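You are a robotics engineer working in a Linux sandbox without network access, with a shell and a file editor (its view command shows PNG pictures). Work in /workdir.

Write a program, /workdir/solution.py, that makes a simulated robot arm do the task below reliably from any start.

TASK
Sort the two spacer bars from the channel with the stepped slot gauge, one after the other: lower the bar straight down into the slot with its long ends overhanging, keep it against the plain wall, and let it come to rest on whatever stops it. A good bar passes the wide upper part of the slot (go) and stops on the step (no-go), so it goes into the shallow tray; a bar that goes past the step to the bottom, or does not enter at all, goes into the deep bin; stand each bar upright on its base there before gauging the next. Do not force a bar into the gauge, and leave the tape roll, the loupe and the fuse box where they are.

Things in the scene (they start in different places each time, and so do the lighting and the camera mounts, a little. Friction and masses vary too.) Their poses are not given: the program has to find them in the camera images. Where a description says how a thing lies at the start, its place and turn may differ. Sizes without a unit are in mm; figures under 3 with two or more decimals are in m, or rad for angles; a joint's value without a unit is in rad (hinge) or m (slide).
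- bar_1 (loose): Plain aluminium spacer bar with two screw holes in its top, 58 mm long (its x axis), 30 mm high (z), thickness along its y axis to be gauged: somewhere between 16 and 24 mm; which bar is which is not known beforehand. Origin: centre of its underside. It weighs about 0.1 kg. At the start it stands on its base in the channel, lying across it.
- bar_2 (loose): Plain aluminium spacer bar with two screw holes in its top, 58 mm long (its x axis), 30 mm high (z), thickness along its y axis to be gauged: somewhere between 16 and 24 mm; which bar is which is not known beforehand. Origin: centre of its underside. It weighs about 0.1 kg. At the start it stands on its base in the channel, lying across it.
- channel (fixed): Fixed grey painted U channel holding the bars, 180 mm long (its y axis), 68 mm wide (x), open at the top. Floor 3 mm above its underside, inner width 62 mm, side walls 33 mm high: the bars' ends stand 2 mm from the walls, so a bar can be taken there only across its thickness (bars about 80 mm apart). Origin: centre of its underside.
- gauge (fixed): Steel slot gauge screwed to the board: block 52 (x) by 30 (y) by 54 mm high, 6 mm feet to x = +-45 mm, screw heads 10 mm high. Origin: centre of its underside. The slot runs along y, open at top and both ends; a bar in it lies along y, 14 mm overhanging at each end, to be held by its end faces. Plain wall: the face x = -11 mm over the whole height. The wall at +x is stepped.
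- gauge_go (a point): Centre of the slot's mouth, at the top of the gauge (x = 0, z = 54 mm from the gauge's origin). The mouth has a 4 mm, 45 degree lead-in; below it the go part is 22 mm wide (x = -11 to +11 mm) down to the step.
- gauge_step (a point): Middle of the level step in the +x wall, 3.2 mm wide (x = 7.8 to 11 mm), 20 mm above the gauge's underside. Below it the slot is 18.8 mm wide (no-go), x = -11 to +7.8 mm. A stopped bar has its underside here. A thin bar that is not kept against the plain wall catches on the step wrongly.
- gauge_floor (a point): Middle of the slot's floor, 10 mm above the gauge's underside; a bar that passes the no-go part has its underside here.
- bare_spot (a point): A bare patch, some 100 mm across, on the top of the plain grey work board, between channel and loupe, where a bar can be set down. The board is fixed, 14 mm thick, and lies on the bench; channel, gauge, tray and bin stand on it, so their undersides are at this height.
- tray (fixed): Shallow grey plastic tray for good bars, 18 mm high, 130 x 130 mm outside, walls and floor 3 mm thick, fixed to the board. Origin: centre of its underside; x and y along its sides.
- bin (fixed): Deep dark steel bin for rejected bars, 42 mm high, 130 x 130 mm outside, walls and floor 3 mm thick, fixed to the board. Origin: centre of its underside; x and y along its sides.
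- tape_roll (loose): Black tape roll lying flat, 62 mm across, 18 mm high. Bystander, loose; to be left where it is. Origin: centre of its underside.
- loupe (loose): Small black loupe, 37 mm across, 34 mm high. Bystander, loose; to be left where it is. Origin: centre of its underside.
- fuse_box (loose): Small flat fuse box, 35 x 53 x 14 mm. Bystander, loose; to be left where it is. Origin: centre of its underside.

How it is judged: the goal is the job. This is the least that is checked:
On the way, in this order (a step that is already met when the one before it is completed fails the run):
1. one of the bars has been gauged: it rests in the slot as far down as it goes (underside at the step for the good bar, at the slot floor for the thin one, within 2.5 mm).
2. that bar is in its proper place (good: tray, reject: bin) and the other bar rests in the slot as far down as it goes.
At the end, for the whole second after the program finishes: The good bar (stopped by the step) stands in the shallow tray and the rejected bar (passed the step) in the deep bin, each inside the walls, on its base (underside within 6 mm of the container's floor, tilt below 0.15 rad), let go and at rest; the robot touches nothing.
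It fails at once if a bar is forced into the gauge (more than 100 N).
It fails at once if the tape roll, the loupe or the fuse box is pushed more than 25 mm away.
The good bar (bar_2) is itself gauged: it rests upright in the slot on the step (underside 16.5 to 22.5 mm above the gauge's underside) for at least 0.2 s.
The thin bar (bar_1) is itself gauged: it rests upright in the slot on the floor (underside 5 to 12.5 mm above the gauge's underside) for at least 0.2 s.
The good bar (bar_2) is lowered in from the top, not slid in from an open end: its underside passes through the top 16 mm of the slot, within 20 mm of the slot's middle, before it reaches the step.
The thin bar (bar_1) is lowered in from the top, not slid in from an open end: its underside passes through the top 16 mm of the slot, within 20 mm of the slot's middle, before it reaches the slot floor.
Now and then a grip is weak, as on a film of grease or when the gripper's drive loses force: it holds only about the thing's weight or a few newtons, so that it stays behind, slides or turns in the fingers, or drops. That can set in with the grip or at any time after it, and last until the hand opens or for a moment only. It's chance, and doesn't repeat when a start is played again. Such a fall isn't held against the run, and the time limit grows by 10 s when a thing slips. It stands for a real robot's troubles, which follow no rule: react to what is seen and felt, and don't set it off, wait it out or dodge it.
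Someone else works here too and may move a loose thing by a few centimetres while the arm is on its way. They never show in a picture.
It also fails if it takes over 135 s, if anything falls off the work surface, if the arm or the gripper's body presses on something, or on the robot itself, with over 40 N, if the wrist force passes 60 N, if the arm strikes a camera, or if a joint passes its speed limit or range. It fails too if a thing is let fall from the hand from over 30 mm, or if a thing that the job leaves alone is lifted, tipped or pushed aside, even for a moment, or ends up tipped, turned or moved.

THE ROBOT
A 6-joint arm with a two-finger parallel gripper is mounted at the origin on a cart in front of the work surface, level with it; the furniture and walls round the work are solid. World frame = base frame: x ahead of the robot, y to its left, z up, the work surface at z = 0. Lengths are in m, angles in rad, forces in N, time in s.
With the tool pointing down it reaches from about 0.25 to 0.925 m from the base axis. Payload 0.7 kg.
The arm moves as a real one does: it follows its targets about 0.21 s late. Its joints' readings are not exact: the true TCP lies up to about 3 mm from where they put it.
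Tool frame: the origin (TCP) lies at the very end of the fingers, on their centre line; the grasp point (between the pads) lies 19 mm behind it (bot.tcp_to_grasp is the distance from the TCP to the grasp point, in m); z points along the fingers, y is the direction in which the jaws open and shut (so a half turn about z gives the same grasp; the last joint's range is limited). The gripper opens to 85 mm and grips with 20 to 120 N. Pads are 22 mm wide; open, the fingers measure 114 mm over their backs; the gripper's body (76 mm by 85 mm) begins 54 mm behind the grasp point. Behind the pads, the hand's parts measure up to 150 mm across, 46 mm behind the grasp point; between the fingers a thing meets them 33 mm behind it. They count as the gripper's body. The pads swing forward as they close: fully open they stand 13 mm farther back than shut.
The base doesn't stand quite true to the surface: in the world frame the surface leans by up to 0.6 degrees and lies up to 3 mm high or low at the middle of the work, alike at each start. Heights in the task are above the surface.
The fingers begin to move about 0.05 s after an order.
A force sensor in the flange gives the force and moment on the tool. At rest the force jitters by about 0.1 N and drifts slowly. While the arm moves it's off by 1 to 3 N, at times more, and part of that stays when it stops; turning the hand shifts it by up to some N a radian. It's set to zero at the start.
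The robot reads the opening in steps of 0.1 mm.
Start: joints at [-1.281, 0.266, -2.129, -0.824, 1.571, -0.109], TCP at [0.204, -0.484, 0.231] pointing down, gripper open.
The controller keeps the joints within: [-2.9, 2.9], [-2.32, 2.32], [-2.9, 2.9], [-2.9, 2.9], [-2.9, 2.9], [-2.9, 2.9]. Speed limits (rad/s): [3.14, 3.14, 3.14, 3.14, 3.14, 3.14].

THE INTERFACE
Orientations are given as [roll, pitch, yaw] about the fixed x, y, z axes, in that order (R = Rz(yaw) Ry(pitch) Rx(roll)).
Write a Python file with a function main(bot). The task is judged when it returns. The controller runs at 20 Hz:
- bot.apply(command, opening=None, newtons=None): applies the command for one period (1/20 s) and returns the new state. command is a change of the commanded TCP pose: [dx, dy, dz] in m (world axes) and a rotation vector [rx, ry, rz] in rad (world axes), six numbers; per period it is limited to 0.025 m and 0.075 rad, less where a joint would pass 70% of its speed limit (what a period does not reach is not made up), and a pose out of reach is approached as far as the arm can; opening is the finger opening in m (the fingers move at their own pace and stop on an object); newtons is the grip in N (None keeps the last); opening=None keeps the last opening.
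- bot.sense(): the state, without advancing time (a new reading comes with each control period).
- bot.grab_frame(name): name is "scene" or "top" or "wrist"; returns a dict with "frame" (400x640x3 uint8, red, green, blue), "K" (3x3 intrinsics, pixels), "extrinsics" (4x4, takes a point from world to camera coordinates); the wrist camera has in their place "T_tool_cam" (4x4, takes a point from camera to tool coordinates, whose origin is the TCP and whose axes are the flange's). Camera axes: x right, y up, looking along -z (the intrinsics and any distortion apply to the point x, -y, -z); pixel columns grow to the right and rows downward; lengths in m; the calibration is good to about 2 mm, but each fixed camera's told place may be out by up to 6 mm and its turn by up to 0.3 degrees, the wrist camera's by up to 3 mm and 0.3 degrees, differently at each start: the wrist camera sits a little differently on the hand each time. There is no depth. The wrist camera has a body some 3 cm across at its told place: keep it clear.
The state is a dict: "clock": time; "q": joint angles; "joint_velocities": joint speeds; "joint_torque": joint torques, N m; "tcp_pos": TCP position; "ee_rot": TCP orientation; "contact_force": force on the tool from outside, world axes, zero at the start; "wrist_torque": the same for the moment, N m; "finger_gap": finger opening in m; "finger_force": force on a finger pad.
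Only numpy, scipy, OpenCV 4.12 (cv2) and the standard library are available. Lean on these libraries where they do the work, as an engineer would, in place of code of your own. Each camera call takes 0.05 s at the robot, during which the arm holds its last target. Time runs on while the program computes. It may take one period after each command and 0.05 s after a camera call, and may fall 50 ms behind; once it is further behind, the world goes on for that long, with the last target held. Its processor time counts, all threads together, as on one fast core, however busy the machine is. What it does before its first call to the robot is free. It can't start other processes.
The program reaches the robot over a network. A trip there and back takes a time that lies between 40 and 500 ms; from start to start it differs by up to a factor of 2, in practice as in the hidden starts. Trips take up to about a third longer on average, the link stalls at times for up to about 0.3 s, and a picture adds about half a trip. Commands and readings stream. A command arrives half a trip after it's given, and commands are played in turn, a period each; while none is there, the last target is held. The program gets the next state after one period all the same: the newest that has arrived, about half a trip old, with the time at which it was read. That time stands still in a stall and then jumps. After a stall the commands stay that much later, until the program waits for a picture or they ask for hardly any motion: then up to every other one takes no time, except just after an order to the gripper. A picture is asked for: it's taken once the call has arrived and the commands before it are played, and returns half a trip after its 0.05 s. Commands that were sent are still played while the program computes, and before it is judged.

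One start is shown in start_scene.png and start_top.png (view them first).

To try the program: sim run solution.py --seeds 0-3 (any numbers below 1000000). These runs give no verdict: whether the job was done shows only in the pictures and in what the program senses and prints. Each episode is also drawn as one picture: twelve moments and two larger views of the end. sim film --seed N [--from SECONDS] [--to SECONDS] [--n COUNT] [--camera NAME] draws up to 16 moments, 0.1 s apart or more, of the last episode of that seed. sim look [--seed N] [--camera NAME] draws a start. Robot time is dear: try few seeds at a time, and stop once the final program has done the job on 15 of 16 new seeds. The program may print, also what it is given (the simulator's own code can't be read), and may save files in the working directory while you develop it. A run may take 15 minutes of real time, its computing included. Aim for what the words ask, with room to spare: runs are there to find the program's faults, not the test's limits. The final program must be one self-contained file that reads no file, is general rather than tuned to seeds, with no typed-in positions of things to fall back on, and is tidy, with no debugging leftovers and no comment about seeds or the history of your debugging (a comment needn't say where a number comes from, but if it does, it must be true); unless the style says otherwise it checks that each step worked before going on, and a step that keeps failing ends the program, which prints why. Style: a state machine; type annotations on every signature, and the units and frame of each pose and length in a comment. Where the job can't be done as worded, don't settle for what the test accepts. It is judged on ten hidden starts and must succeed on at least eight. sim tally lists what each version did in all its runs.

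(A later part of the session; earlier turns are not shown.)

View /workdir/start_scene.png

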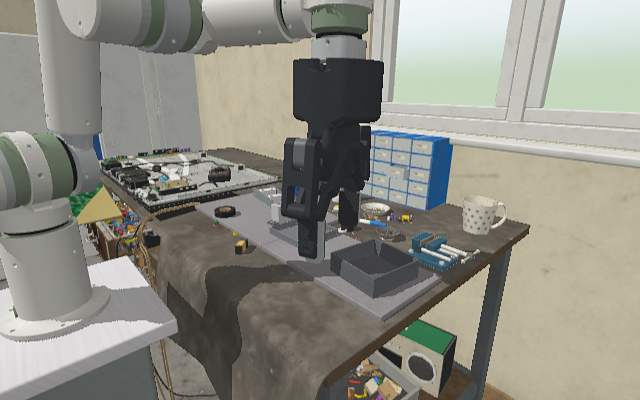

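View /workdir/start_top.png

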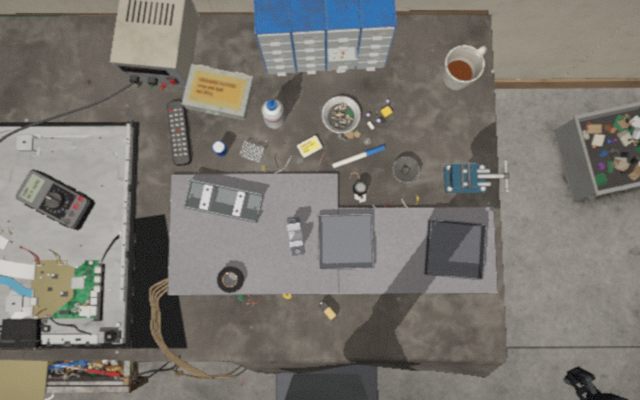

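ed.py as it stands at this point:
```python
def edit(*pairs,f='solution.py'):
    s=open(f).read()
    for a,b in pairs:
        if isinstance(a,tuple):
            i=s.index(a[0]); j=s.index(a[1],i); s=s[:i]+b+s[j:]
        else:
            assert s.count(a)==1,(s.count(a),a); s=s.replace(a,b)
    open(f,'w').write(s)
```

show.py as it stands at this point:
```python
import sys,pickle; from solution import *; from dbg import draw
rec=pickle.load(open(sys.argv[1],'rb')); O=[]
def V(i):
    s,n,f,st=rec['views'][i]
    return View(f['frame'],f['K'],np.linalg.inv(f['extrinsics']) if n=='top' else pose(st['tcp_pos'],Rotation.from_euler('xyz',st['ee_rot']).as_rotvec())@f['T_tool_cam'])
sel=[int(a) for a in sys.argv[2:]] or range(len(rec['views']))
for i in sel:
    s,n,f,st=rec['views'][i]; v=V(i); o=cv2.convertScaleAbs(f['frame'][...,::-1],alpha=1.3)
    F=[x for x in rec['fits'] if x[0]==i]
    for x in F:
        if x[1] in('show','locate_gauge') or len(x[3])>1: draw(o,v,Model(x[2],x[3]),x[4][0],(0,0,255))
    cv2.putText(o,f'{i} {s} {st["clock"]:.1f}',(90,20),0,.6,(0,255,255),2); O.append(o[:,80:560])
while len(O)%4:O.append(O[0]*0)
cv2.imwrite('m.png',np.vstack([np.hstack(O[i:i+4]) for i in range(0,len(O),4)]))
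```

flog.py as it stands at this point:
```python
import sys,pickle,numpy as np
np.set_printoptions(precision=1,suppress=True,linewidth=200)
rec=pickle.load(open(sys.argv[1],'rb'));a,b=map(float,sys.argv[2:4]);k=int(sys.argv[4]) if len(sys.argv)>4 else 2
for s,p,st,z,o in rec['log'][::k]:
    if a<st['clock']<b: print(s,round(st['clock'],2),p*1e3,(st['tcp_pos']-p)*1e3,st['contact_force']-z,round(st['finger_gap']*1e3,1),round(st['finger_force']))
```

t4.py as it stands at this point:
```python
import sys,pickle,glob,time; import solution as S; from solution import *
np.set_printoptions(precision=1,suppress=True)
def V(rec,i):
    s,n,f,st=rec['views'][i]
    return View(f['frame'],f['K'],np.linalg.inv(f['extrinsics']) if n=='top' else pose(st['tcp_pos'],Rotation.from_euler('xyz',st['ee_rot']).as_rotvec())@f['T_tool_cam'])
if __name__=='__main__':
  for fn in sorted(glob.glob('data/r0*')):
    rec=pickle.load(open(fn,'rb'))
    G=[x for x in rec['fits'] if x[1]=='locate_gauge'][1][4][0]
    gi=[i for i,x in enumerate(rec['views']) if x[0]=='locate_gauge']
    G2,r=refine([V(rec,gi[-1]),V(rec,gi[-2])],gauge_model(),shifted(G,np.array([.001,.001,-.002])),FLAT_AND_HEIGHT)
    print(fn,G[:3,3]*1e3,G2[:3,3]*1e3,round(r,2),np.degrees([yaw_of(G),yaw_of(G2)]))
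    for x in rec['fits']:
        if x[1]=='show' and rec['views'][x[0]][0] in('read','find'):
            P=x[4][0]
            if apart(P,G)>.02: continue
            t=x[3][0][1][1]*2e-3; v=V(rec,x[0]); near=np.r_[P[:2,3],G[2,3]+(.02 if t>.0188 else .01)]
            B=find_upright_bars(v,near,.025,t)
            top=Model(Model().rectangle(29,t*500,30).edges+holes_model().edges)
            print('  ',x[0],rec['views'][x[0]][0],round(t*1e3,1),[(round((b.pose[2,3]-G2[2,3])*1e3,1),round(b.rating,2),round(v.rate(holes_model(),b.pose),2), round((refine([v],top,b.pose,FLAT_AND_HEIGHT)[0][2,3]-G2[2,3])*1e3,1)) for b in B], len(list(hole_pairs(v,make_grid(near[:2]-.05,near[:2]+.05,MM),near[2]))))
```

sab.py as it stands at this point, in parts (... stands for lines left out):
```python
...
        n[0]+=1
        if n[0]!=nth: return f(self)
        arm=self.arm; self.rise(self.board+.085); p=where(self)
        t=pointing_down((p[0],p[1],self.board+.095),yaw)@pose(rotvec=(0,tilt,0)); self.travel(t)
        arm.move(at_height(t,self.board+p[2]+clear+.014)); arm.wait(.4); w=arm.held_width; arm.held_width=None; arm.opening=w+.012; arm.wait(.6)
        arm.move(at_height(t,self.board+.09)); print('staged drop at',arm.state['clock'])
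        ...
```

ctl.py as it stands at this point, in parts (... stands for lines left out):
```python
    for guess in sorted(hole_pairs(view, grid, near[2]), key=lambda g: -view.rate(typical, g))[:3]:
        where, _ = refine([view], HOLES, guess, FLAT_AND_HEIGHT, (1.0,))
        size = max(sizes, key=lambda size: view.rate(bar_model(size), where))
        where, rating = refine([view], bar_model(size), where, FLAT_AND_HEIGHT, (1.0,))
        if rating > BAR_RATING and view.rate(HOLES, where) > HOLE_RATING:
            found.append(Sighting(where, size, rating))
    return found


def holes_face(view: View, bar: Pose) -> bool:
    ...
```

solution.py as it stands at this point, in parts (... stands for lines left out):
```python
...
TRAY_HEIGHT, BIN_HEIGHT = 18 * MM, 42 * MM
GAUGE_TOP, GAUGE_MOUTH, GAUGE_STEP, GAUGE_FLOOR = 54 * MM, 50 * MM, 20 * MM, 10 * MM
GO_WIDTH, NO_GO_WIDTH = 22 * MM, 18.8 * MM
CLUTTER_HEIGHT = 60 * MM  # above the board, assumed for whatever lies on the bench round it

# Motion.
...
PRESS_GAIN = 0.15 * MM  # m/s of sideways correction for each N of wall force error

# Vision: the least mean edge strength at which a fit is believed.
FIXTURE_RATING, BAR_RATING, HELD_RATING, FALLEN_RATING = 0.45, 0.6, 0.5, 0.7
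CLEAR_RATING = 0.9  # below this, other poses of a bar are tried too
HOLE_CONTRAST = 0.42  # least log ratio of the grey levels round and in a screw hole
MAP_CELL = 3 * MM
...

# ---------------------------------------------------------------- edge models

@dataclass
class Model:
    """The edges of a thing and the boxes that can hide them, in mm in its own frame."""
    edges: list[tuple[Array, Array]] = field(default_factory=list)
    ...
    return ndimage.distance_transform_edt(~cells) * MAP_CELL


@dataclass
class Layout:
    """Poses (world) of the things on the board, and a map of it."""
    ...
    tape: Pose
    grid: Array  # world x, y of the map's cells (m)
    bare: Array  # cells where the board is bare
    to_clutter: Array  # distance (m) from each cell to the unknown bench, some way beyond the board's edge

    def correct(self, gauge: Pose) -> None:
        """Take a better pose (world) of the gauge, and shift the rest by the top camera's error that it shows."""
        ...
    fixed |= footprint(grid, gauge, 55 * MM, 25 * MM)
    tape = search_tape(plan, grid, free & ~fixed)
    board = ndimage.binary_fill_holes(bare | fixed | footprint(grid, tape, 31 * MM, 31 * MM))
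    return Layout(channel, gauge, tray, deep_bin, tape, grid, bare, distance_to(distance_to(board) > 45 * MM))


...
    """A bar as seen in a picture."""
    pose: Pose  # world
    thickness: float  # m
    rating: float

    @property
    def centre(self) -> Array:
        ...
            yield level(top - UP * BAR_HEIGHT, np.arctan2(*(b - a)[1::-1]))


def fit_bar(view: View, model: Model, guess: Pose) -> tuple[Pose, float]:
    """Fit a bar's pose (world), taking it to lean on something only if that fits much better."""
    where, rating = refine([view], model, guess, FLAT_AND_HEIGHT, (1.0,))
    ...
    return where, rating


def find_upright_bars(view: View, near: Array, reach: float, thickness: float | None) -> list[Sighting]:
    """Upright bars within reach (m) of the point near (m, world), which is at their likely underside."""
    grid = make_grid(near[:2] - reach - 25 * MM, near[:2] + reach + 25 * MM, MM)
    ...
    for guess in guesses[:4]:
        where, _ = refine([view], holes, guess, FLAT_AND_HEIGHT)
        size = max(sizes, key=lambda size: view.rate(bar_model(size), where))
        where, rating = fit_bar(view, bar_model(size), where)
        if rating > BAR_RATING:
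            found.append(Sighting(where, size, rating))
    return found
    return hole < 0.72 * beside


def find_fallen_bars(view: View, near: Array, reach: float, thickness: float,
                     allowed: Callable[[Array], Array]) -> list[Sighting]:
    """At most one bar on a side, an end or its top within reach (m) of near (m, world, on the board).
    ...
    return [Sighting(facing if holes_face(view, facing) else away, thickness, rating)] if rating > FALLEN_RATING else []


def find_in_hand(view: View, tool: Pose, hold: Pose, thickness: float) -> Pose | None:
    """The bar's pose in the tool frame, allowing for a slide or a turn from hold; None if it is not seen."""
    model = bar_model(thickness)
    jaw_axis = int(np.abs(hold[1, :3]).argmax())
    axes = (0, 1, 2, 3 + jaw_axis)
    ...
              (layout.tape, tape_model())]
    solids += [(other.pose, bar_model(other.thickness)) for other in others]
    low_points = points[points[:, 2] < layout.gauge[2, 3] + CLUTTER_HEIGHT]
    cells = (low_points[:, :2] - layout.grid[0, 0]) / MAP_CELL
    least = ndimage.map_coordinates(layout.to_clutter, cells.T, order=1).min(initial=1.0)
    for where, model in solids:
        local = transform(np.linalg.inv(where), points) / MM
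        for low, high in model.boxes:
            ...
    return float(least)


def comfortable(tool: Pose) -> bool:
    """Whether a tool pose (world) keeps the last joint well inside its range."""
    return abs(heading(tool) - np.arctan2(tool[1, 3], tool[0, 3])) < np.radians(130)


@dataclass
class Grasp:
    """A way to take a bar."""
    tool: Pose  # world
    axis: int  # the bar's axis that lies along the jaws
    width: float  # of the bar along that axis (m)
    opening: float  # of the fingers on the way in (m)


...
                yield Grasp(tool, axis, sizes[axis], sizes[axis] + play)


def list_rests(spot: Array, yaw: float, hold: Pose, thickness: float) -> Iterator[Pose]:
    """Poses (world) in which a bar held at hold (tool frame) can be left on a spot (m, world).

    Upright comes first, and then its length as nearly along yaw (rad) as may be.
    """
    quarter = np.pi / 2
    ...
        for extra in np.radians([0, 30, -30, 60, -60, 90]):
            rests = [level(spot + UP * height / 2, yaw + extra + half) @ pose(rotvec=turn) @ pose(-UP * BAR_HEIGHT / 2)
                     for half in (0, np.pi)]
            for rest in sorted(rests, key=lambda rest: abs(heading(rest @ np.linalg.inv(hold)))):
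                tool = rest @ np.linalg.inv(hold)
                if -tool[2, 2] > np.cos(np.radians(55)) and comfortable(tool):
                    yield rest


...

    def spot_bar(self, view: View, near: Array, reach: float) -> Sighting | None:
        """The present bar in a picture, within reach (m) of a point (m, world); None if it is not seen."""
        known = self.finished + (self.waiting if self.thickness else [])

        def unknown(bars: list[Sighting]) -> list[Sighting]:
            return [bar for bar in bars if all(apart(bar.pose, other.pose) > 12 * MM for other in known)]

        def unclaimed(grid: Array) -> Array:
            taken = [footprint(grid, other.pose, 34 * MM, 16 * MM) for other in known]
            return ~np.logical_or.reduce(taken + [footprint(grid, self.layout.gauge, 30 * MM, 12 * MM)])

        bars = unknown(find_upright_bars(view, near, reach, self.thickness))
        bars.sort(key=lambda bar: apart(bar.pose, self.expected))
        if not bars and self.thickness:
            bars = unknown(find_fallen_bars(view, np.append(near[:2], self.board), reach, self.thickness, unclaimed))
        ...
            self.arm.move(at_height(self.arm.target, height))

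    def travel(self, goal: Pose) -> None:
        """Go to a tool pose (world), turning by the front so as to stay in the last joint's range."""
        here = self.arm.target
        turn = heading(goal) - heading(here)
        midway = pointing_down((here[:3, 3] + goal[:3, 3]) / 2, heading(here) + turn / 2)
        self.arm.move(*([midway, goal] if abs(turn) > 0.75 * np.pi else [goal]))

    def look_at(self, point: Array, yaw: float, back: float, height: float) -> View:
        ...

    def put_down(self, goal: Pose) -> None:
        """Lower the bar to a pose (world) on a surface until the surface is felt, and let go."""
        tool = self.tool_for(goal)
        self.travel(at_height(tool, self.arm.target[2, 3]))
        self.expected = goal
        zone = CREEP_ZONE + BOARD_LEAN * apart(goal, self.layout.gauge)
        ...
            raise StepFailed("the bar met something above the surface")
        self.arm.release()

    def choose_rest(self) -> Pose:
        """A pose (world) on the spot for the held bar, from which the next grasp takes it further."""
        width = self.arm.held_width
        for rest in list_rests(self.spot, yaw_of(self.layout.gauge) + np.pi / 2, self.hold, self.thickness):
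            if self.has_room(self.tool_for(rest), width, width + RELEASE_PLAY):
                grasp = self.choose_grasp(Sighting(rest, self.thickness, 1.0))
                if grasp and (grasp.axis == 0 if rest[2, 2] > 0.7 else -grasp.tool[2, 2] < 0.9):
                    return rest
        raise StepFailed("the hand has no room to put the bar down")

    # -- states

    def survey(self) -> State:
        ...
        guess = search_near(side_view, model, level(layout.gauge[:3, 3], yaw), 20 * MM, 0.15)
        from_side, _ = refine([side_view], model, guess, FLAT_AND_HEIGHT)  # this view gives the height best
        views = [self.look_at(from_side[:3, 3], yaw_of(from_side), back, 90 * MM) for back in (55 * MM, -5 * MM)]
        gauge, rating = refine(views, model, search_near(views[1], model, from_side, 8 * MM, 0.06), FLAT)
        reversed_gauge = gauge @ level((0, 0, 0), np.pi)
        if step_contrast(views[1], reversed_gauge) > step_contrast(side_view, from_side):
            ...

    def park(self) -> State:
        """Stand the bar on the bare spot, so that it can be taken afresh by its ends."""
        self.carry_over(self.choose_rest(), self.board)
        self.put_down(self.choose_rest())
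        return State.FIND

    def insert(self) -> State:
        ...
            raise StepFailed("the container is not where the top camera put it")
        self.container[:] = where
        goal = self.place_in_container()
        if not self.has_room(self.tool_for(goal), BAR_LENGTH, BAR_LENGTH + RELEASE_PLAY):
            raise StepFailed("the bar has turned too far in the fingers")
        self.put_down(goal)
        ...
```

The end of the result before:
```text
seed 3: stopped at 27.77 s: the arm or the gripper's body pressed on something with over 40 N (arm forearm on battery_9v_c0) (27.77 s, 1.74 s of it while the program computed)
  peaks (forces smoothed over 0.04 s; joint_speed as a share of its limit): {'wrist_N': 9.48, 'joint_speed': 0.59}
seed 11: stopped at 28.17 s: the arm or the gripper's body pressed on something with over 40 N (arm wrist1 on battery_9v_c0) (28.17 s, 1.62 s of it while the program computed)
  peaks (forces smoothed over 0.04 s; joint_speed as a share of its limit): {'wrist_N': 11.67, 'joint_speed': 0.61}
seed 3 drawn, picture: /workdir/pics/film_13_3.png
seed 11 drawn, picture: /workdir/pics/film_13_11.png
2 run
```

```bash
cd /workdir; sim film --seed 3 --from 23 --to 27.7 --n 8 --camera scene
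```

View /workdir/pics/film_13_3.png

```text
picture: /workdir/pics/part_0_3.png
```

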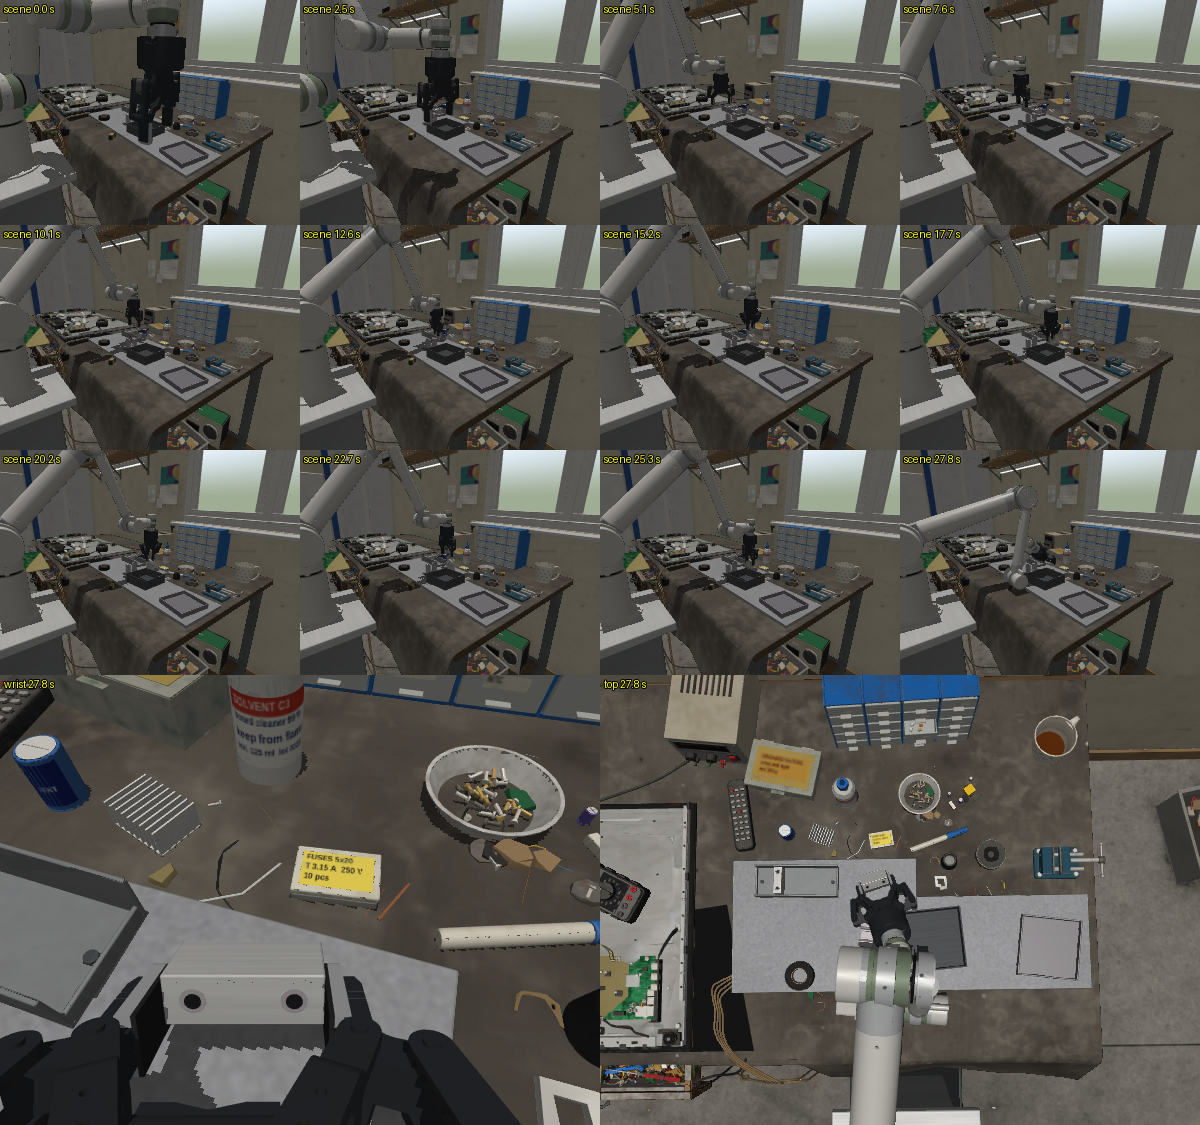

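```bash
cd /workdir; python3 - <<'E'
from ed import edit
edit(
(("def comfortable","@dataclass\nclass Grasp"),'''def comfortable(tool: Pose) -> bool:
    """Whether the arm can safely take a tool pose (world).

    The last joint must stay well inside its range, and the hand may lean far only sideways: leaning
    towards the base swings the wrist down to the bench, and leaning away puts it among tall clutter.
    """
    outward = tool[:2, 3] / np.linalg.norm(tool[:2, 3])
    return bool(abs(heading(tool) - np.arctan2(outward[1], outward[0])) < np.radians(130)
                and abs(tool[:2, 2] @ outward) < np.sin(np.radians(25)) and -tool[2, 2] > np.cos(np.radians(55)))


'''),
('''                tool = rest @ np.linalg.inv(hold)
                if -tool[2, 2] > np.cos(np.radians(55)) and comfortable(tool):
''','''                if comfortable(rest @ np.linalg.inv(hold)):
'''),
('''        self.arm.move(*([midway, goal] if abs(turn) > 0.75 * np.pi else [goal]))''',
'''        leans = max(here[2, 2], goal[2, 2]) > -0.9
        self.arm.move(*([midway, goal] if abs(turn) > (0.3 if leans else 0.75 * np.pi) else [goal]))'''),
("turning by the front so as to stay in the last joint's range.","making big turns upright and by the front, within the joints' range."),
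("        if not self.has_room(self.tool_for(goal), BAR_LENGTH, BAR_LENGTH + RELEASE_PLAY):",
"        tool = self.tool_for(goal)\n        if not (comfortable(tool) and self.has_room(tool, BAR_LENGTH, BAR_LENGTH + RELEASE_PLAY)):"),
)
E
sed -i 's/t=pointing_down((p\[0\],p\[1\],self.board+.095),yaw)@pose(rotvec=(0,tilt,0)); self.travel(t)/t=pointing_down((p[0],p[1],self.board+.095),yaw)@pose(rotvec=(0,tilt,0)); self.travel(t); assert comfortable(t)/' sab.py
(cat solution.py devtail.py sab.py; echo "stage('insert',1,spot,0.8,1.4)") > dev.py; sim run dev.py --seeds 3,11
```

```text
seed 3: ran (62.48 s, 5.57 s of it while the program computed)
  peaks (forces smoothed over 0.04 s; joint_speed as a share of its limit): {'wrist_N': 9.71, 'joint_speed': 0.41}
  printed:
    staged drop at 29.7083
    INSERT failed: staged.
    Stopped: FIND was tried too often; last trouble: staged.
    survey@0.0 locate_gauge@1.2 [1.03 [528.   78.6  16.1] -8.1] [0.77 [525.9  76.8  16.1] -7.6] (step 0.92) (step 2.67) next_bar@8.3
    find@8.3 (bar 1.13 t20.0 d[-1.5  3.8 -0.5] z2.5 up1) take@9.9 (gap 19.8 F27) park@11.9 (hand 0.81 d[-1.4 -0.5  1.2] -1.0) (low True [0.4])
    find@18.8 (bar 1.08 t20.5 d[-0.6  4.2  0.4] z0.4 up1) take@22.1 (gap 57.4 F29)
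    insert@24.1 recover@29.7
    find@29.7 (bar 1.27 t20.5 d[ 2.8 84.8 27.3] z27.3 up-1)
    find@31.9 (bar 0.97 t20.5 d[100.8 -95.5 -11.6] z15.7 up0)
    find@34.5 (bar 1.13 t20.5 d[-66.4 -30.   -4.5] z11.2 up0)
    find@36.3 (bar 1.76 t20.5 d[-72.  -94.6  40.3] z51.5 up-1)
    find@39.2 (bar 0.97 t20.5 d[ 51.2  40.  -41.6] z9.9 up0)
    find@41.9 (bar 0.98 t20.5 d[10.7 74.3 20. ] z29.9 up0)
    find@44.6 (bar 1.17 t20.5 d[19.1 70.9 -0.1] z29.8 up0)
    find@46.2 (bar 1.36 t20.5 d[ 29.9 -61.  -15.5] z14.3 up0)
    find@48.7 (none) search@50.4 (bar 1.49 t20.5 d[30.8 -2.4  8.4] z22.7 up0)
    find@52.6 (bar 0.83 t20.5 d[-63.8 -67.  -12.5] z10.2 up0)
    find@54.7 (bar 1.49 t20.5 d[-42.6  79.7  -2. ] z8.1 up0)
    find@57.3 (bar 1.26 t20.5 d[ 0.7 75.7  8.7] z16.8 up0) end 61.0083
    data/r009_471.pkl
seed 11: ran (126.34 s, 3.23 s of it while the program computed)
  peaks (forces smoothed over 0.04 s; joint_speed as a share of its limit): {'wrist_N': 19.41, 'joint_speed': 0.39}
  printed:
    staged drop at 29.7
    INSERT failed: staged.
    The bar (17.2 mm) passed the step: reject.
    The bar (20.5 mm) is on the step: good.
    Both bars are gauged and sorted.
    survey@0.0 locate_gauge@1.3 [1.33 [527.1  67.2  13.9] 5.2] [0.78 [523.5  60.   13.9] 5.5] (step 1.04) (step 1.88) next_bar@8.7
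    find@8.7 (bar 1.57 t17.0 d[-1.3  5.   0.2] z3.2 up1) take@10.2 (gap 16.5 F28) park@12.2 (hand 1.31 d[-0.6  0.3  1.1] 0.0) (low True [0.8])
    find@18.9 (bar 1.55 t17.2 d[-2.3 -4.8  0.8] z0.8 up1) take@22.2 (gap 57.4 F29)
    insert@24.3 recover@29.7
    find@29.7 (bar 1.52 t17.2 d[ 2.5 -8.   7.5] z7.5 up0) take@31.9 (gap 57.1 F28) park@34.0 (hand 1.46 d[-1.7 -0.1 -0.5] 0.0) (low True [-1.3])
    find@40.3 (bar 1.36 t17.2 d[ 0.2  1.3 -2.1] z6.5 up0) take@42.7 (gap 57.0 F32) park@45.4 (hand 1.64 d[-3.6  0.2  9. ] -11.9) (low True [1.9])
    find@56.6 (bar 1.40 t17.2 d[2.1 0.2 0.9] z0.9 up1) take@59.1 (gap 57.4 F29)
    insert@61.1 (hand 1.38 d[ 0.7 -0.3  3.9] 0.0) (low False [-9.4]) (wall True 1.4) (low True [-12.  -2.]) read@74.3 (bar 1.43 t17.2 d[ 1.3 -0.   2. ] z10.0 up1) retake@75.2 (gap 57.4 F28)
    deliver@75.7 (hand 2.10 d[-0.3  0.3  3.9] 0.0) [0.94 [ 508.6 -312.2   13.9] -2.6] [0.99 [ 509.3 -304.1   13.9] -2.3] (low True [2.])
    find@83.9 (bar 2.30 t17.2 d[ 1.2 -1.5  3.5] z6.5 up1) next_bar@86.0
    find@86.0 (bar 1.58 t19.0 d[-0.7  1.2 -0.4] z2.8 up1) take@88.9 (gap 19.8 F28) park@90.9 (hand 1.31 d[-1.1  0.1  2.7] 0.0) (low True [-0.5])
    find@97.9 (bar 1.55 t20.5 d[-3.  -5.5  0.9] z0.9 up1) take@101.3 (gap 57.4 F30)
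    insert@103.3 (hand 1.40 d[-0.6 -0.3  3.5] 0.0) (low False [-9.7]) (wall True 0.9) (low True [-1.6  8.4]) read@114.2 (bar 1.36 t20.5 d[ 1.3 -0.4  2.3] z20.6 up1) retake@115.0 (gap 57.4 F28)
    deliver@115.8 (hand 1.77 d[ 0.1 -0.2  2. ] 1.8) [0.97 [498.7 -94.3  13.9] 6.3] [0.66 [ 500.1 -104.3   13.9] 6.2] (low True [0.8])
    find@122.6 (bar 1.94 t20.5 d[ 2.3 -1.   2.5] z5.5 up1) next_bar@124.8 end 124.7667
    data/r010_406.pkl
seed 3 drawn, picture: /workdir/pics/film_15_3.png
seed 11 drawn, picture: /workdir/pics/film_15_11.png
2 run
```

```bash
cd /workdir; python3 show.py data/r009* 7 8 9 10; cp m.png m1.png; python3 show.py data/r010* 7 8 9 10 11 3 1 2; python3 -c "
import cv2,numpy as np
cv2.imwrite('m.png',np.vstack([cv2.imread('m1.png'),cv2.imread('m.png')]))"; python3 flog.py data/r010* 44.5 57 6
```

View /workdir/m.png

```text
take 44.66 [643.1  31.   21. ] [-2.3 -0.9 28.9] [-1.2 -2.6  0.6] 76.0 0
take 44.92 [643.1  31.   21. ] [-1.6 -1.2  3.8] [-1.5 -3.3 -0.7] 76.0 0
take 45.27 [643.1  31.   21. ] [-0.7 -1.4  0.2] [-1.9 -3.3 -0.1] 57.0 32
park 45.53 [643.1  31.   30.3] [-0.6 -1.3 -9.1] [-2.6 -3.6  4. ] 57.0 33
park 45.83 [643.1  31.   64.9] [ -0.5  -1.4 -43.7] [-3.  -2.8  4.6] 57.0 33
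park 46.13 [643.1  31.   95.2] [ -0.3  -1.8 -63. ] [-1.  -3.3 -0.8] 57.0 32
park 46.47 [643.   30.9  97.1] [ -0.5  -1.7 -29.4] [-1.6 -2.9 -1.6] 57.0 32
park 46.71 [642.9  30.4  97.1] [-0.1 -1.1 -5.9] [-1.  -3.2 -0.5] 57.0 32
park 47.04 [642.6  29.8  97.1] [-0.9 -4.6 -1.9] [-2.  -3.4 -1.4] 57.0 32
park 47.36 [642.4  29.3  97.1] [-1.3 -5.  -2.9] [-1.2 -4.2 -0.7] 57.0 32
park 47.67 [642.2  28.7  97.1] [-3.4 -4.5 -3.6] [-1.9 -2.3 -1.4] 56.9 32
park 47.97 [642.   28.2  97.1] [-4.  -4.5 -4.3] [-1.  -1.8 -1.6] 56.9 32
park 48.2 [641.8  27.6  97.1] [-4.  -4.4 -4.5] [-0.1 -3.3 -1.6] 56.9 32
park 48.52 [641.6  27.1  97.1] [-3.9 -1.  -3.7] [-0.9 -1.7 -1.6] 56.9 32
park 48.85 [641.4  26.5  97.1] [-4.2  0.5 -2.7] [-1.3 -4.3 -2.1] 56.9 32
park 49.16 [641.2  26.   97.1] [-0.3 -0.1  3.2] [-1.  -4.8 -2.2] 56.9 32
park 49.45 [641.1  25.6  97.1] [ 0.  -0.5  3.1] [-2.7 -4.3 -1.6] 56.9 32
park 49.77 [641.1  25.6  97.1] [ 0.5 -1.5  2.8] [-3.3 -4.7 -2.1] 56.9 32
park 50.73 [640.3  24.3  97.2] [-0.2 -0.1 -0.6] [ 0.  -0.1 -0.1] 56.9 32
park 51.02 [640.7  25.1  97.2] [-0.5 -0.9 -0.7] [ 0.1 -0.1 -0.2] 56.9 32
park 51.33 [641.   25.9  97.2] [-4.5 -4.9 -7.7] [-0.9 -0.3 -0. ] 56.9 32
park 51.61 [641.4  26.7  97.2] [-3.9 -5.5 -7.1] [0.1 0.5 0.8] 56.9 32
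park 51.85 [641.7  27.5  97.2] [-4.2 -5.7 -7.1] [ 1.8 -0.8  0.5] 56.9 32
park 52.23 [642.1  28.3  97.2] [-4.5 -5.6 -7.2] [2.7 0.1 1.4] 56.9 32
park 52.48 [642.5  29.1  97.2] [-4.2 -6.  -7. ] [2.7 0.3 0.4] 56.9 32
park 52.83 [642.8  29.9  97.2] [-4.9 -5.6 -7. ] [3.7 1.1 2. ] 56.9 32
park 53.13 [643.2  30.7  97.2] [-3.2 -6.2 -2.5] [4.9 2.3 1.1] 56.9 32
park 53.35 [643.6  31.5  97.2] [-3.4 -6.6 -2.3] [4.1 3.4 2.4] 56.9 32
park 53.58 [643.7  31.9  97.2] [-3.3 -6.4 -2.3] [4.9 3.8 1.2] 56.9 32
park 54.02 [643.7  31.9  70.2] [-3.  -4.7 24.4] [4.9 5.6 0.6] 56.9 32
park 54.33 [643.7  31.9  39.7] [-1.1 -4.5 56.4] [3.8 6.2 0.4] 56.9 32
park 54.62 [643.7  31.9  34. ] [ 0.6 -1.4 51.5] [4.5 5.7 1.2] 56.9 32
park 54.93 [643.7  31.9  32.9] [-0.4 -0.2 17. ] [ 5.2  5.7 -0.1] 56.9 32
park 55.24 [643.7  31.9  31.8] [-0.1 -0.   3.5] [4.8 6.2 1. ] 56.9 32
park 55.53 [643.7  31.9  30.8] [ 0.  -0.   2.2] [4.8 6.  1. ] 56.9 32
park 55.83 [643.7  31.9  32.4] [ 0.3 -0.1 -0. ] [3.6 6.5 7.1] 56.9 33
park 56.12 [643.7  31.9  32.4] [ 0.8 -0.2 -0.1] [ 2.5  6.7 12.9] 56.9 33
park 56.43 [643.7  31.9  32.4] [ 0.8 -0.3 -0.8] [4.7 5.4 1.7] 65.0 0
find 56.73 [643.7  31.9  37.4] [ 0.1 -0.2 -6.2] [4.7 5.9 2.1] 66.9 0
```

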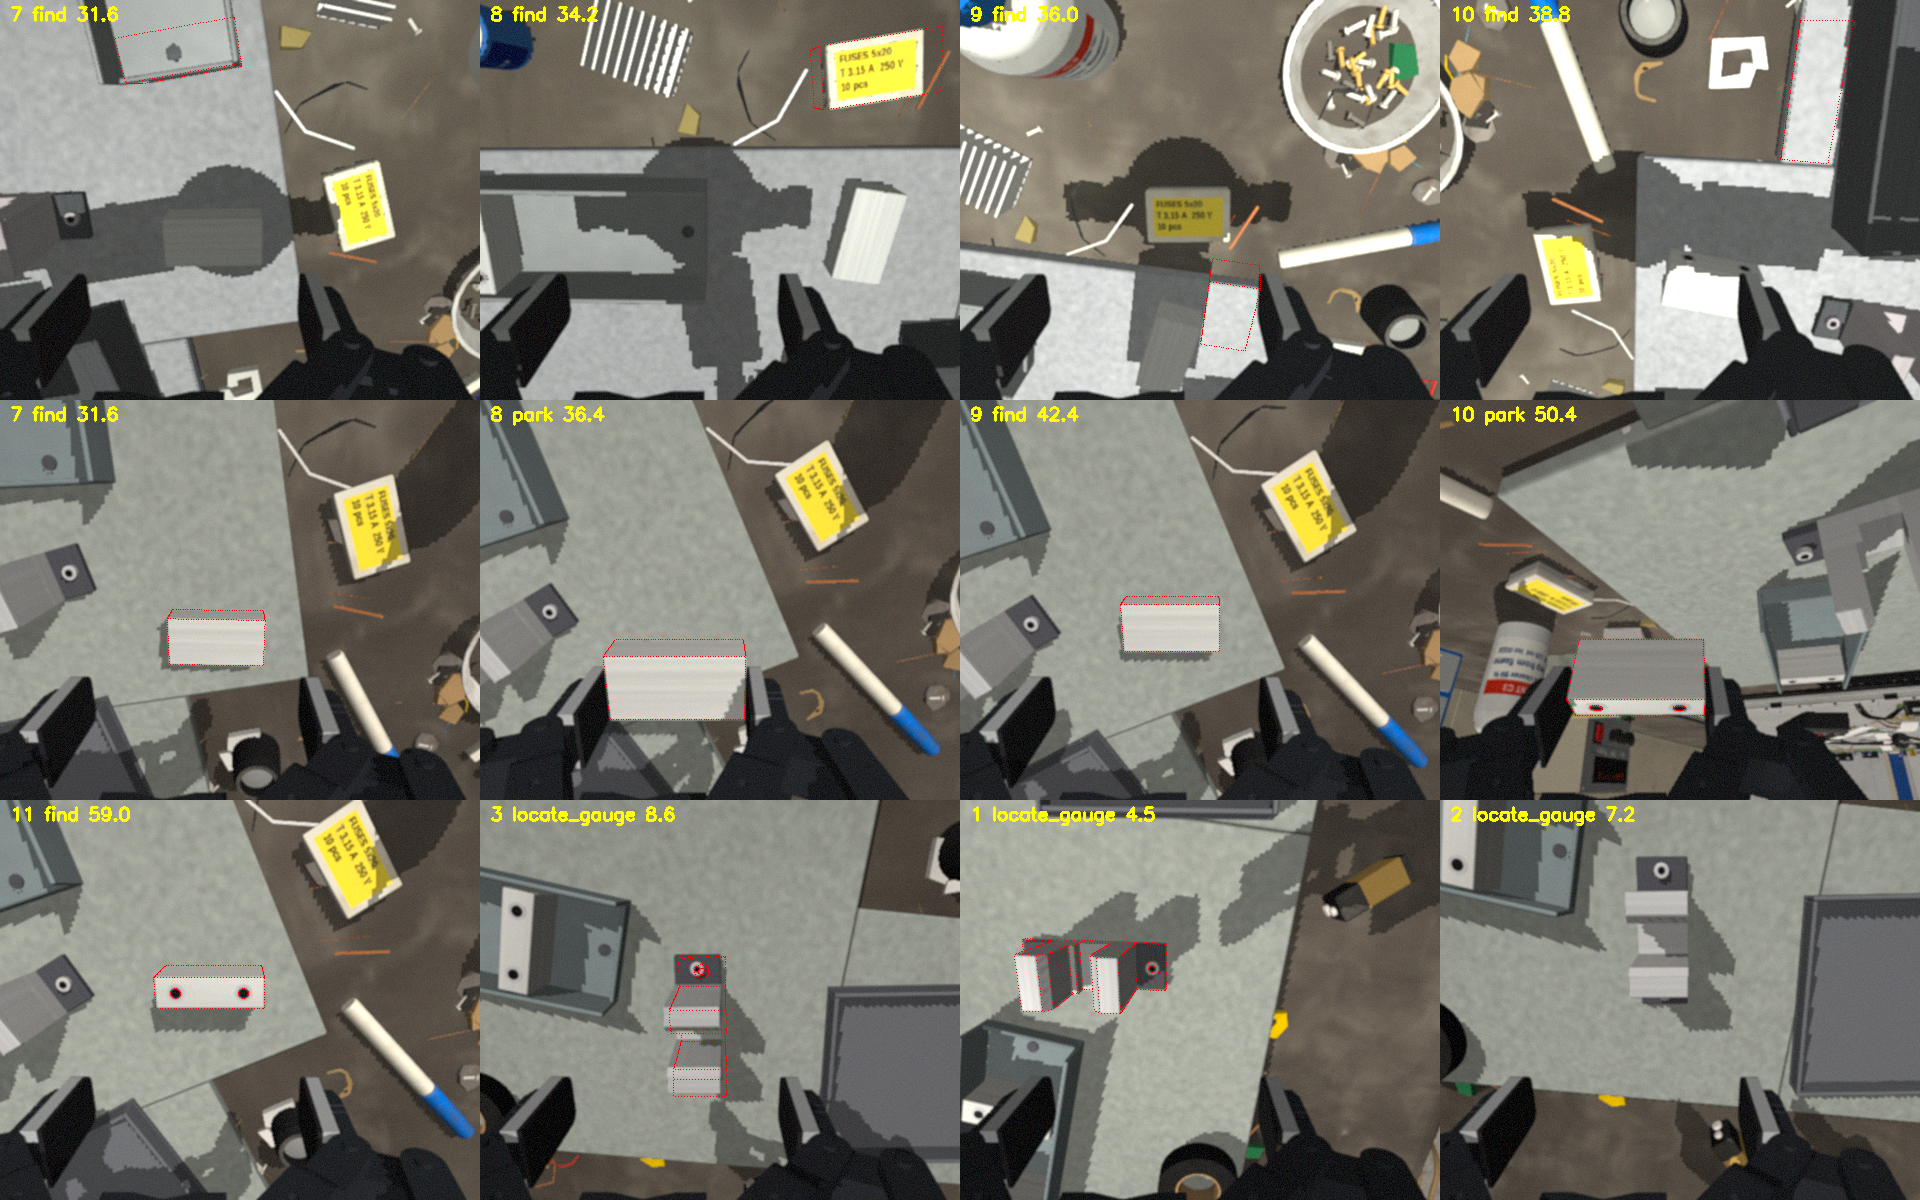

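```bash
cd /workdir; python3 - <<'E'
from ed import edit
edit(
(("def find_fallen_bars","\n\ndef find_in_hand"),'''def weakest_side(view: View, block: Model, where: Pose, blur: float) -> float:
    """Edge strength of the faintest side of a block's top face at a pose (world)."""
    sides = Model().rectangle(*block.boxes[0][1]).edges
    points = np.array([np.linspace(start, end, 18)[1:-1] for start, end in sides]) * MM
    directions = np.array([[(end - start) / np.linalg.norm(end - start)] for start, end in sides])
    strengths = view.edge_strength(transform(where, points), directions @ where[:3, :3].T, blur)
    return float(np.percentile(strengths, 40, axis=1).min())


def find_fallen_bars(view: View, near: Array, reach: float, thickness: float,
                     allowed: Callable[[Array], Array]) -> list[Sighting]:
    """At most one bar, found by its outline alone, within reach (m) of near (m, world, on the board).

    allowed says at which points (m, world x and y) it may be.
    """
    grid = make_grid(near[:2] - reach - 35 * MM, near[:2] + reach + 35 * MM, 2 * MM)
    fits = []
    for turn in ((np.pi / 2, 0, 0), (0, np.pi / 2, 0), (0, 0, 0)):  # on a side, on an end, on its base or top
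        x, y, z = np.abs(pose(rotvec=turn)[:3, :3]) @ bar_sizes(thickness) / MM
        block = block_model(x, y, z)
        guesses = search_outline(view, Model().rectangle(x / 2, y / 2, z), grid, near[2],
                                 np.radians(np.arange(0, 180, 6)), 15, allowed(grid))
        for guess in sorted(guesses, key=lambda guess: -weakest_side(view, block, guess, 2.5))[:3]:
            where, _ = refine([view], block, guess, FLAT_AND_HEIGHT)
            fits.append((weakest_side(view, block, where, 1.0), where, block, pose(UP * z * MM / 2, turn)))

    fits.sort(key=lambda fit: -fit[0])
    for lying_flat, (rating, where, block, middle) in [(True, fit) for fit in fits] + [(False, fit) for fit in fits[:3]]:
        if not lying_flat:
            where, _ = fit_leaning(view, block, where)
            rating = weakest_side(view, block, where, 1.0) / 2
        if rating > SIDE_RATING and -7 * MM < where[2, 3] - near[2] < (10 if lying_flat else 45) * MM:
            options = [where @ middle @ pose(rotvec=(flip, 0, 0)) @ pose(-UP * BAR_HEIGHT / 2) for flip in (0, np.pi)]
            away, facing = sorted(options, key=lambda bar: bar[:3, 2] @ (view.eye - where[:3, 3]))
            return [Sighting(facing if holes_face(view, facing) else away, thickness, rating)]
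    return []
'''),
(("def fit_bar","def find_upright_bars"),'''def fit_leaning(view: View, model: Model, guess: Pose) -> tuple[Pose, float]:
    """Fit the pose (world) of a block that may lean on something, and rate it."""
    top = pose(UP * model.boxes[0][1][2] * MM)
    turns = 0.25 * np.r_[np.eye(2, 3), -np.eye(2, 3)]
    return best_fit(view, model, [guess @ top @ pose(rotvec=turn) @ np.linalg.inv(top) for turn in turns], range(6))


'''),
("        where, rating = fit_bar(view, bar_model(size), where)\n","""        where, rating = refine([view], bar_model(size), where, FLAT_AND_HEIGHT, (1.0,))
        if rating < BAR_RATING and not found:
            where, rating = fit_leaning(view, bar_model(size), where)
            rating -= 0.2  # more freedom fits anything a little better
"""),
("FIXTURE_RATING, BAR_RATING, HELD_RATING, FALLEN_RATING = 0.45, 0.6, 0.5, 0.7","FIXTURE_RATING, BAR_RATING, HELD_RATING, SIDE_RATING = 0.45, 0.6, 0.5, 0.3"),
("other poses of a bar are tried too","other poses of a held bar are tried too"),
(("            taken = [footprint","        bars = unknown(find_upright"),'''            taken = [footprint(grid, other.pose, 34 * MM, 16 * MM) for other in known]
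            taken += [footprint(grid, layout.gauge, 30 * MM, 12 * MM), footprint(grid, layout.tape, 25 * MM, 25 * MM)]
            return ~np.any(taken, axis=0) & (layout.off_board_at(grid) < 10 * MM)

'''),
("        known = self.finished +","        layout, known = self.layout, self.finished +"),
("    to_clutter: Array  # distance (m) from each cell to the unknown bench, some way beyond the board's edge\n",
'''    off_board: Array  # distance (m) from each cell to the board

    def off_board_at(self, points: Array) -> Array:
        """Distance (m) from points (m, world x and y) to the board."""
        cells = np.moveaxis((points - self.grid[0, 0]) / MAP_CELL, -1, 0)
        return ndimage.map_coordinates(self.off_board, cells, order=1, cval=1.0)
'''),
("distance_to(distance_to(board) > 45 * MM))","distance_to(board))"),
(("    cells = (low_points","    for where, model in solids"),"    least = CLUTTER_MARGIN - layout.off_board_at(low_points[:, :2]).max(initial=0.0)\n"),
("CLUTTER_HEIGHT = 60 * MM  # above the board, assumed for whatever lies on the bench round it","CLUTTER_HEIGHT, CLUTTER_MARGIN = 60 * MM, 45 * MM  # the bench round the board counts as this high from this far out"),
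("    rating: float\n","    rating: float = 0.0\n"),("Sighting(rest, self.thickness, 1.0)","Sighting(rest, self.thickness)"),
("def list_rests(spot: Array, yaw: float, hold: Pose, thickness: float)","def list_rests(spot: Array, yaw: float, hold: Pose, thickness: float, facing: float)"),
("    Upright comes first, and then its length as nearly along yaw (rad) as may be.","    Upright comes first, then its length most nearly along yaw (rad), then the tool's heading nearest facing."),
("abs(heading(rest @ np.linalg.inv(hold)))","abs(heading(rest @ np.linalg.inv(hold)) - facing)"),
(("    def choose_rest","    # -- states"),'''    def can_leave(self, bar: Pose) -> bool:
        """Whether the hand can bring the held bar to a pose (world) and open there."""
        tool, width = self.tool_for(bar), self.arm.held_width
        return comfortable(tool) and self.has_room(tool, width, width + RELEASE_PLAY)

    def choose_rest(self) -> Pose:
        """A pose (world) on the spot for the held bar, from which the next grasp takes it further."""
        along_slot = yaw_of(self.layout.gauge) + np.pi / 2
        rests = list_rests(self.spot, along_slot, self.hold, self.thickness, heading(self.arm.target))
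        for rest in filter(self.can_leave, rests):
            grasp = self.choose_grasp(Sighting(rest, self.thickness))
            if grasp and (grasp.axis == 0 if rest[2, 2] > 0.7 else -grasp.tool[2, 2] < 0.9):
                return rest
        raise StepFailed("the hand has no room to put the bar down")

'''),
('''            for rest in sorted(rests, key=lambda rest: abs(heading(rest @ np.linalg.inv(hold)) - facing)):
                if comfortable(rest @ np.linalg.inv(hold)):
                    yield rest
''','''            yield from sorted(rests, key=lambda rest: abs(heading(rest @ np.linalg.inv(hold)) - facing))
'''),
("bar held at hold (tool frame) can be left","bar held at hold (tool frame) might be left"),
('''        self.carry_over(self.choose_rest(), self.board)
        self.put_down(self.choose_rest())
''','''        rest = self.choose_rest()
        self.carry_over(rest, self.board)
        self.put_down(rest if self.can_leave(rest) else self.choose_rest())
'''),
("        tool = self.tool_for(goal)\n        if not (comfortable(tool) and self.has_room(tool, BAR_LENGTH, BAR_LENGTH + RELEASE_PLAY)):","        if not self.can_leave(goal):"),
("from_side, 8 * MM, 0.06)","from_side, 12 * MM, 0.06)"),
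)
E
cat > t8.py <<'E'
from t4 import *
def setup(rec):
    L=survey(V(rec,0)); G=[x for x in rec['fits'] if x[1]=='locate_gauge'][1][4][0]; L.correct(G); return L
S.SIDE_RATING=float(sys.argv[2])
for fn in sorted(glob.glob(sys.argv[1])):
    rec=pickle.load(open(fn,'rb')); L=setup(rec); print(fn)
    for i,x in enumerate(rec['views']):
        if x[0] in('find','search'):
            v=V(rec,i); near=np.r_[x[3]['tcp_pos'][:2],L.gauge[2,3]]; t0=time.process_time()
            if find_upright_bars(v,near,.1,None): continue
            t=.0205 if 'r009' in fn else .0172
            B=find_fallen_bars(v,near,.1,t,lambda g:(L.off_board_at(g)<.01)&~footprint(g,L.gauge,.03,.012))
            print('  ',i,round(time.process_time()-t0,2),[(b.centre*1e3,round(b.rating,2),b.pose[:3,2]) for b in B])
E
OMP_NUM_THREADS=1 python3 t8.py 'data/r009*' 0.05;  OMP_NUM_THREADS=1 python3 t8.py 'data/r010*' 0.05
cat > t7.py <<'E'
from t4 import *
for fn in sorted(glob.glob('data/r0*')):
    rec=pickle.load(open(fn,'rb'))
    F=[x[4][0] for x in rec['fits'] if x[1]=='locate_gauge']; G=F[1]
    gi=[i for i,x in enumerate(rec['views']) if x[0]=='locate_gauge']
    m=gauge_model(); side,r0=refine([V(rec,gi[0])],m,F[0],FLAT_AND_HEIGHT)
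    o=''; vs=[V(rec,i) for i in gi[-2:]]
    for w in ([vs[0]],[vs[1]],vs):
        a,r=refine(w,m,search_near(w[-1],m,side,.012,.06),FLAT)
        o+=f' | d {(np.linalg.inv(G)@a)[:2,3]*1e3} yaw {np.degrees(yaw_of(a)):.1f} r{r:.2f}'
    print(fn,o)
E
python3 t7.py
```

```text
data/r009_471.pkl
   7 0.32 [(array([646.3,  45.1,  24.9]), 0.69, array([-0.2, -1. , -0. ]))]
   9 0.48 []
   10 0.32 [(array([663.1,  38.5,  39.9]), 0.13, array([ 0.,  0., -1.]))]
   11 0.33 [(array([645.6,  48. ,  25.4]), 1.34, array([-0.2, -1. , -0. ]))]
   12 0.46 [(array([593.1,  69.8,  69.5]), 0.07, array([-1. ,  0. , -0.2]))]
   13 0.33 [(array([644.9,  44.6,  25.3]), 0.73, array([-0.2, -1. , -0. ]))]
   14 0.33 [(array([703.2,  71.5,  45.8]), 0.05, array([-0., -1., -0.]))]
   15 0.34 [(array([685.5,  64.2,  35.8]), 0.13, array([ 0.,  0., -1.]))]
   16 0.33 [(array([594.3,   2. ,  42.8]), 0.71, array([-1. , -0.1, -0. ]))]
   17 0.42 [(array([696.4,  10.6,  56.4]), 0.22, array([ 0. , -1. ,  0.1]))]
   18 0.33 [(array([646.6,  50.6,  23.6]), 0.07, array([-0.1, -1. , -0. ]))]
   19 0.34 [(array([645.4,  46.4,  25.3]), 0.71, array([-0.2, -1. , -0. ]))]
data/r010_406.pkl
   7 0.32 [(array([642.7,   8.3,  21.4]), 1.69, array([-0.2, -1. , -0. ]))]
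   9 0.31 [(array([641.4,  27.3,  20.2]), 1.86, array([-0.4, -0.9, -0. ]))]
data/r000_898.pkl  | d [-0.2 -0.4] yaw -12.9 r1.10 | d [0.1 0.6] yaw -12.3 r1.01 | d [-0.2  0. ] yaw -12.7 r0.96
data/r001_756.pkl  | d [ 0.2 -1.3] yaw -9.4 r1.29 | d [0.7 0.4] yaw -9.6 r1.46 | d [0.2 0. ] yaw -10.0 r1.20
data/r002_136.pkl  | d [-0.8 -0.8] yaw 0.9 r1.29 | d [0.9 0.6] yaw 0.5 r1.19 | d [ 0.  -0.1] yaw 1.0 r0.93
data/r003_538.pkl  | d [-0.1 -0.4] yaw -2.6 r1.48 | d [0.2 0.1] yaw -2.5 r1.10 | d [0. 0.] yaw -2.5 r1.24
data/r004_24.pkl  | d [-0.2 -2.9] yaw 11.0 r1.09 | d [0.4 0.2] yaw 10.7 r1.15 | d [0.1 0. ] yaw 11.0 r0.70
data/r005_893.pkl  | d [ 0.  -0.6] yaw 15.8 r1.41 | d [1.7 1.9] yaw 15.4 r1.14 | d [ 0.3 -0.1] yaw 15.1 r0.81
data/r006_25.pkl  | d [ 0.3 -1. ] yaw -9.3 r1.15 | d [0.3 0.7] yaw -9.8 r1.27 | d [-0.   0.1] yaw -10.0 r1.08
data/r007_756.pkl  | d [ 0.  -1.2] yaw -9.4 r1.34 | d [0.8 0.3] yaw -9.8 r1.46 | d [ 0.3 -0.1] yaw -10.1 r1.20
data/r008_389.pkl  | d [-0.2 -0.4] yaw -6.5 r1.34 | d [0.2 0.6] yaw -6.4 r1.13 | d [-0.1  0. ] yaw -6.6 r1.11
data/r009_471.pkl  | d [-0.2 -0.3] yaw -7.7 r1.09 | d [0.5 0.6] yaw -7.3 r0.70 | d [-0.2  0. ] yaw -7.8 r0.78
data/r010_406.pkl  | d [-0.1 -0. ] yaw 5.5 r1.36 | d [1.6 3.3] yaw 5.1 r1.37 | d [-0. -0.] yaw 5.5 r0.78
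```

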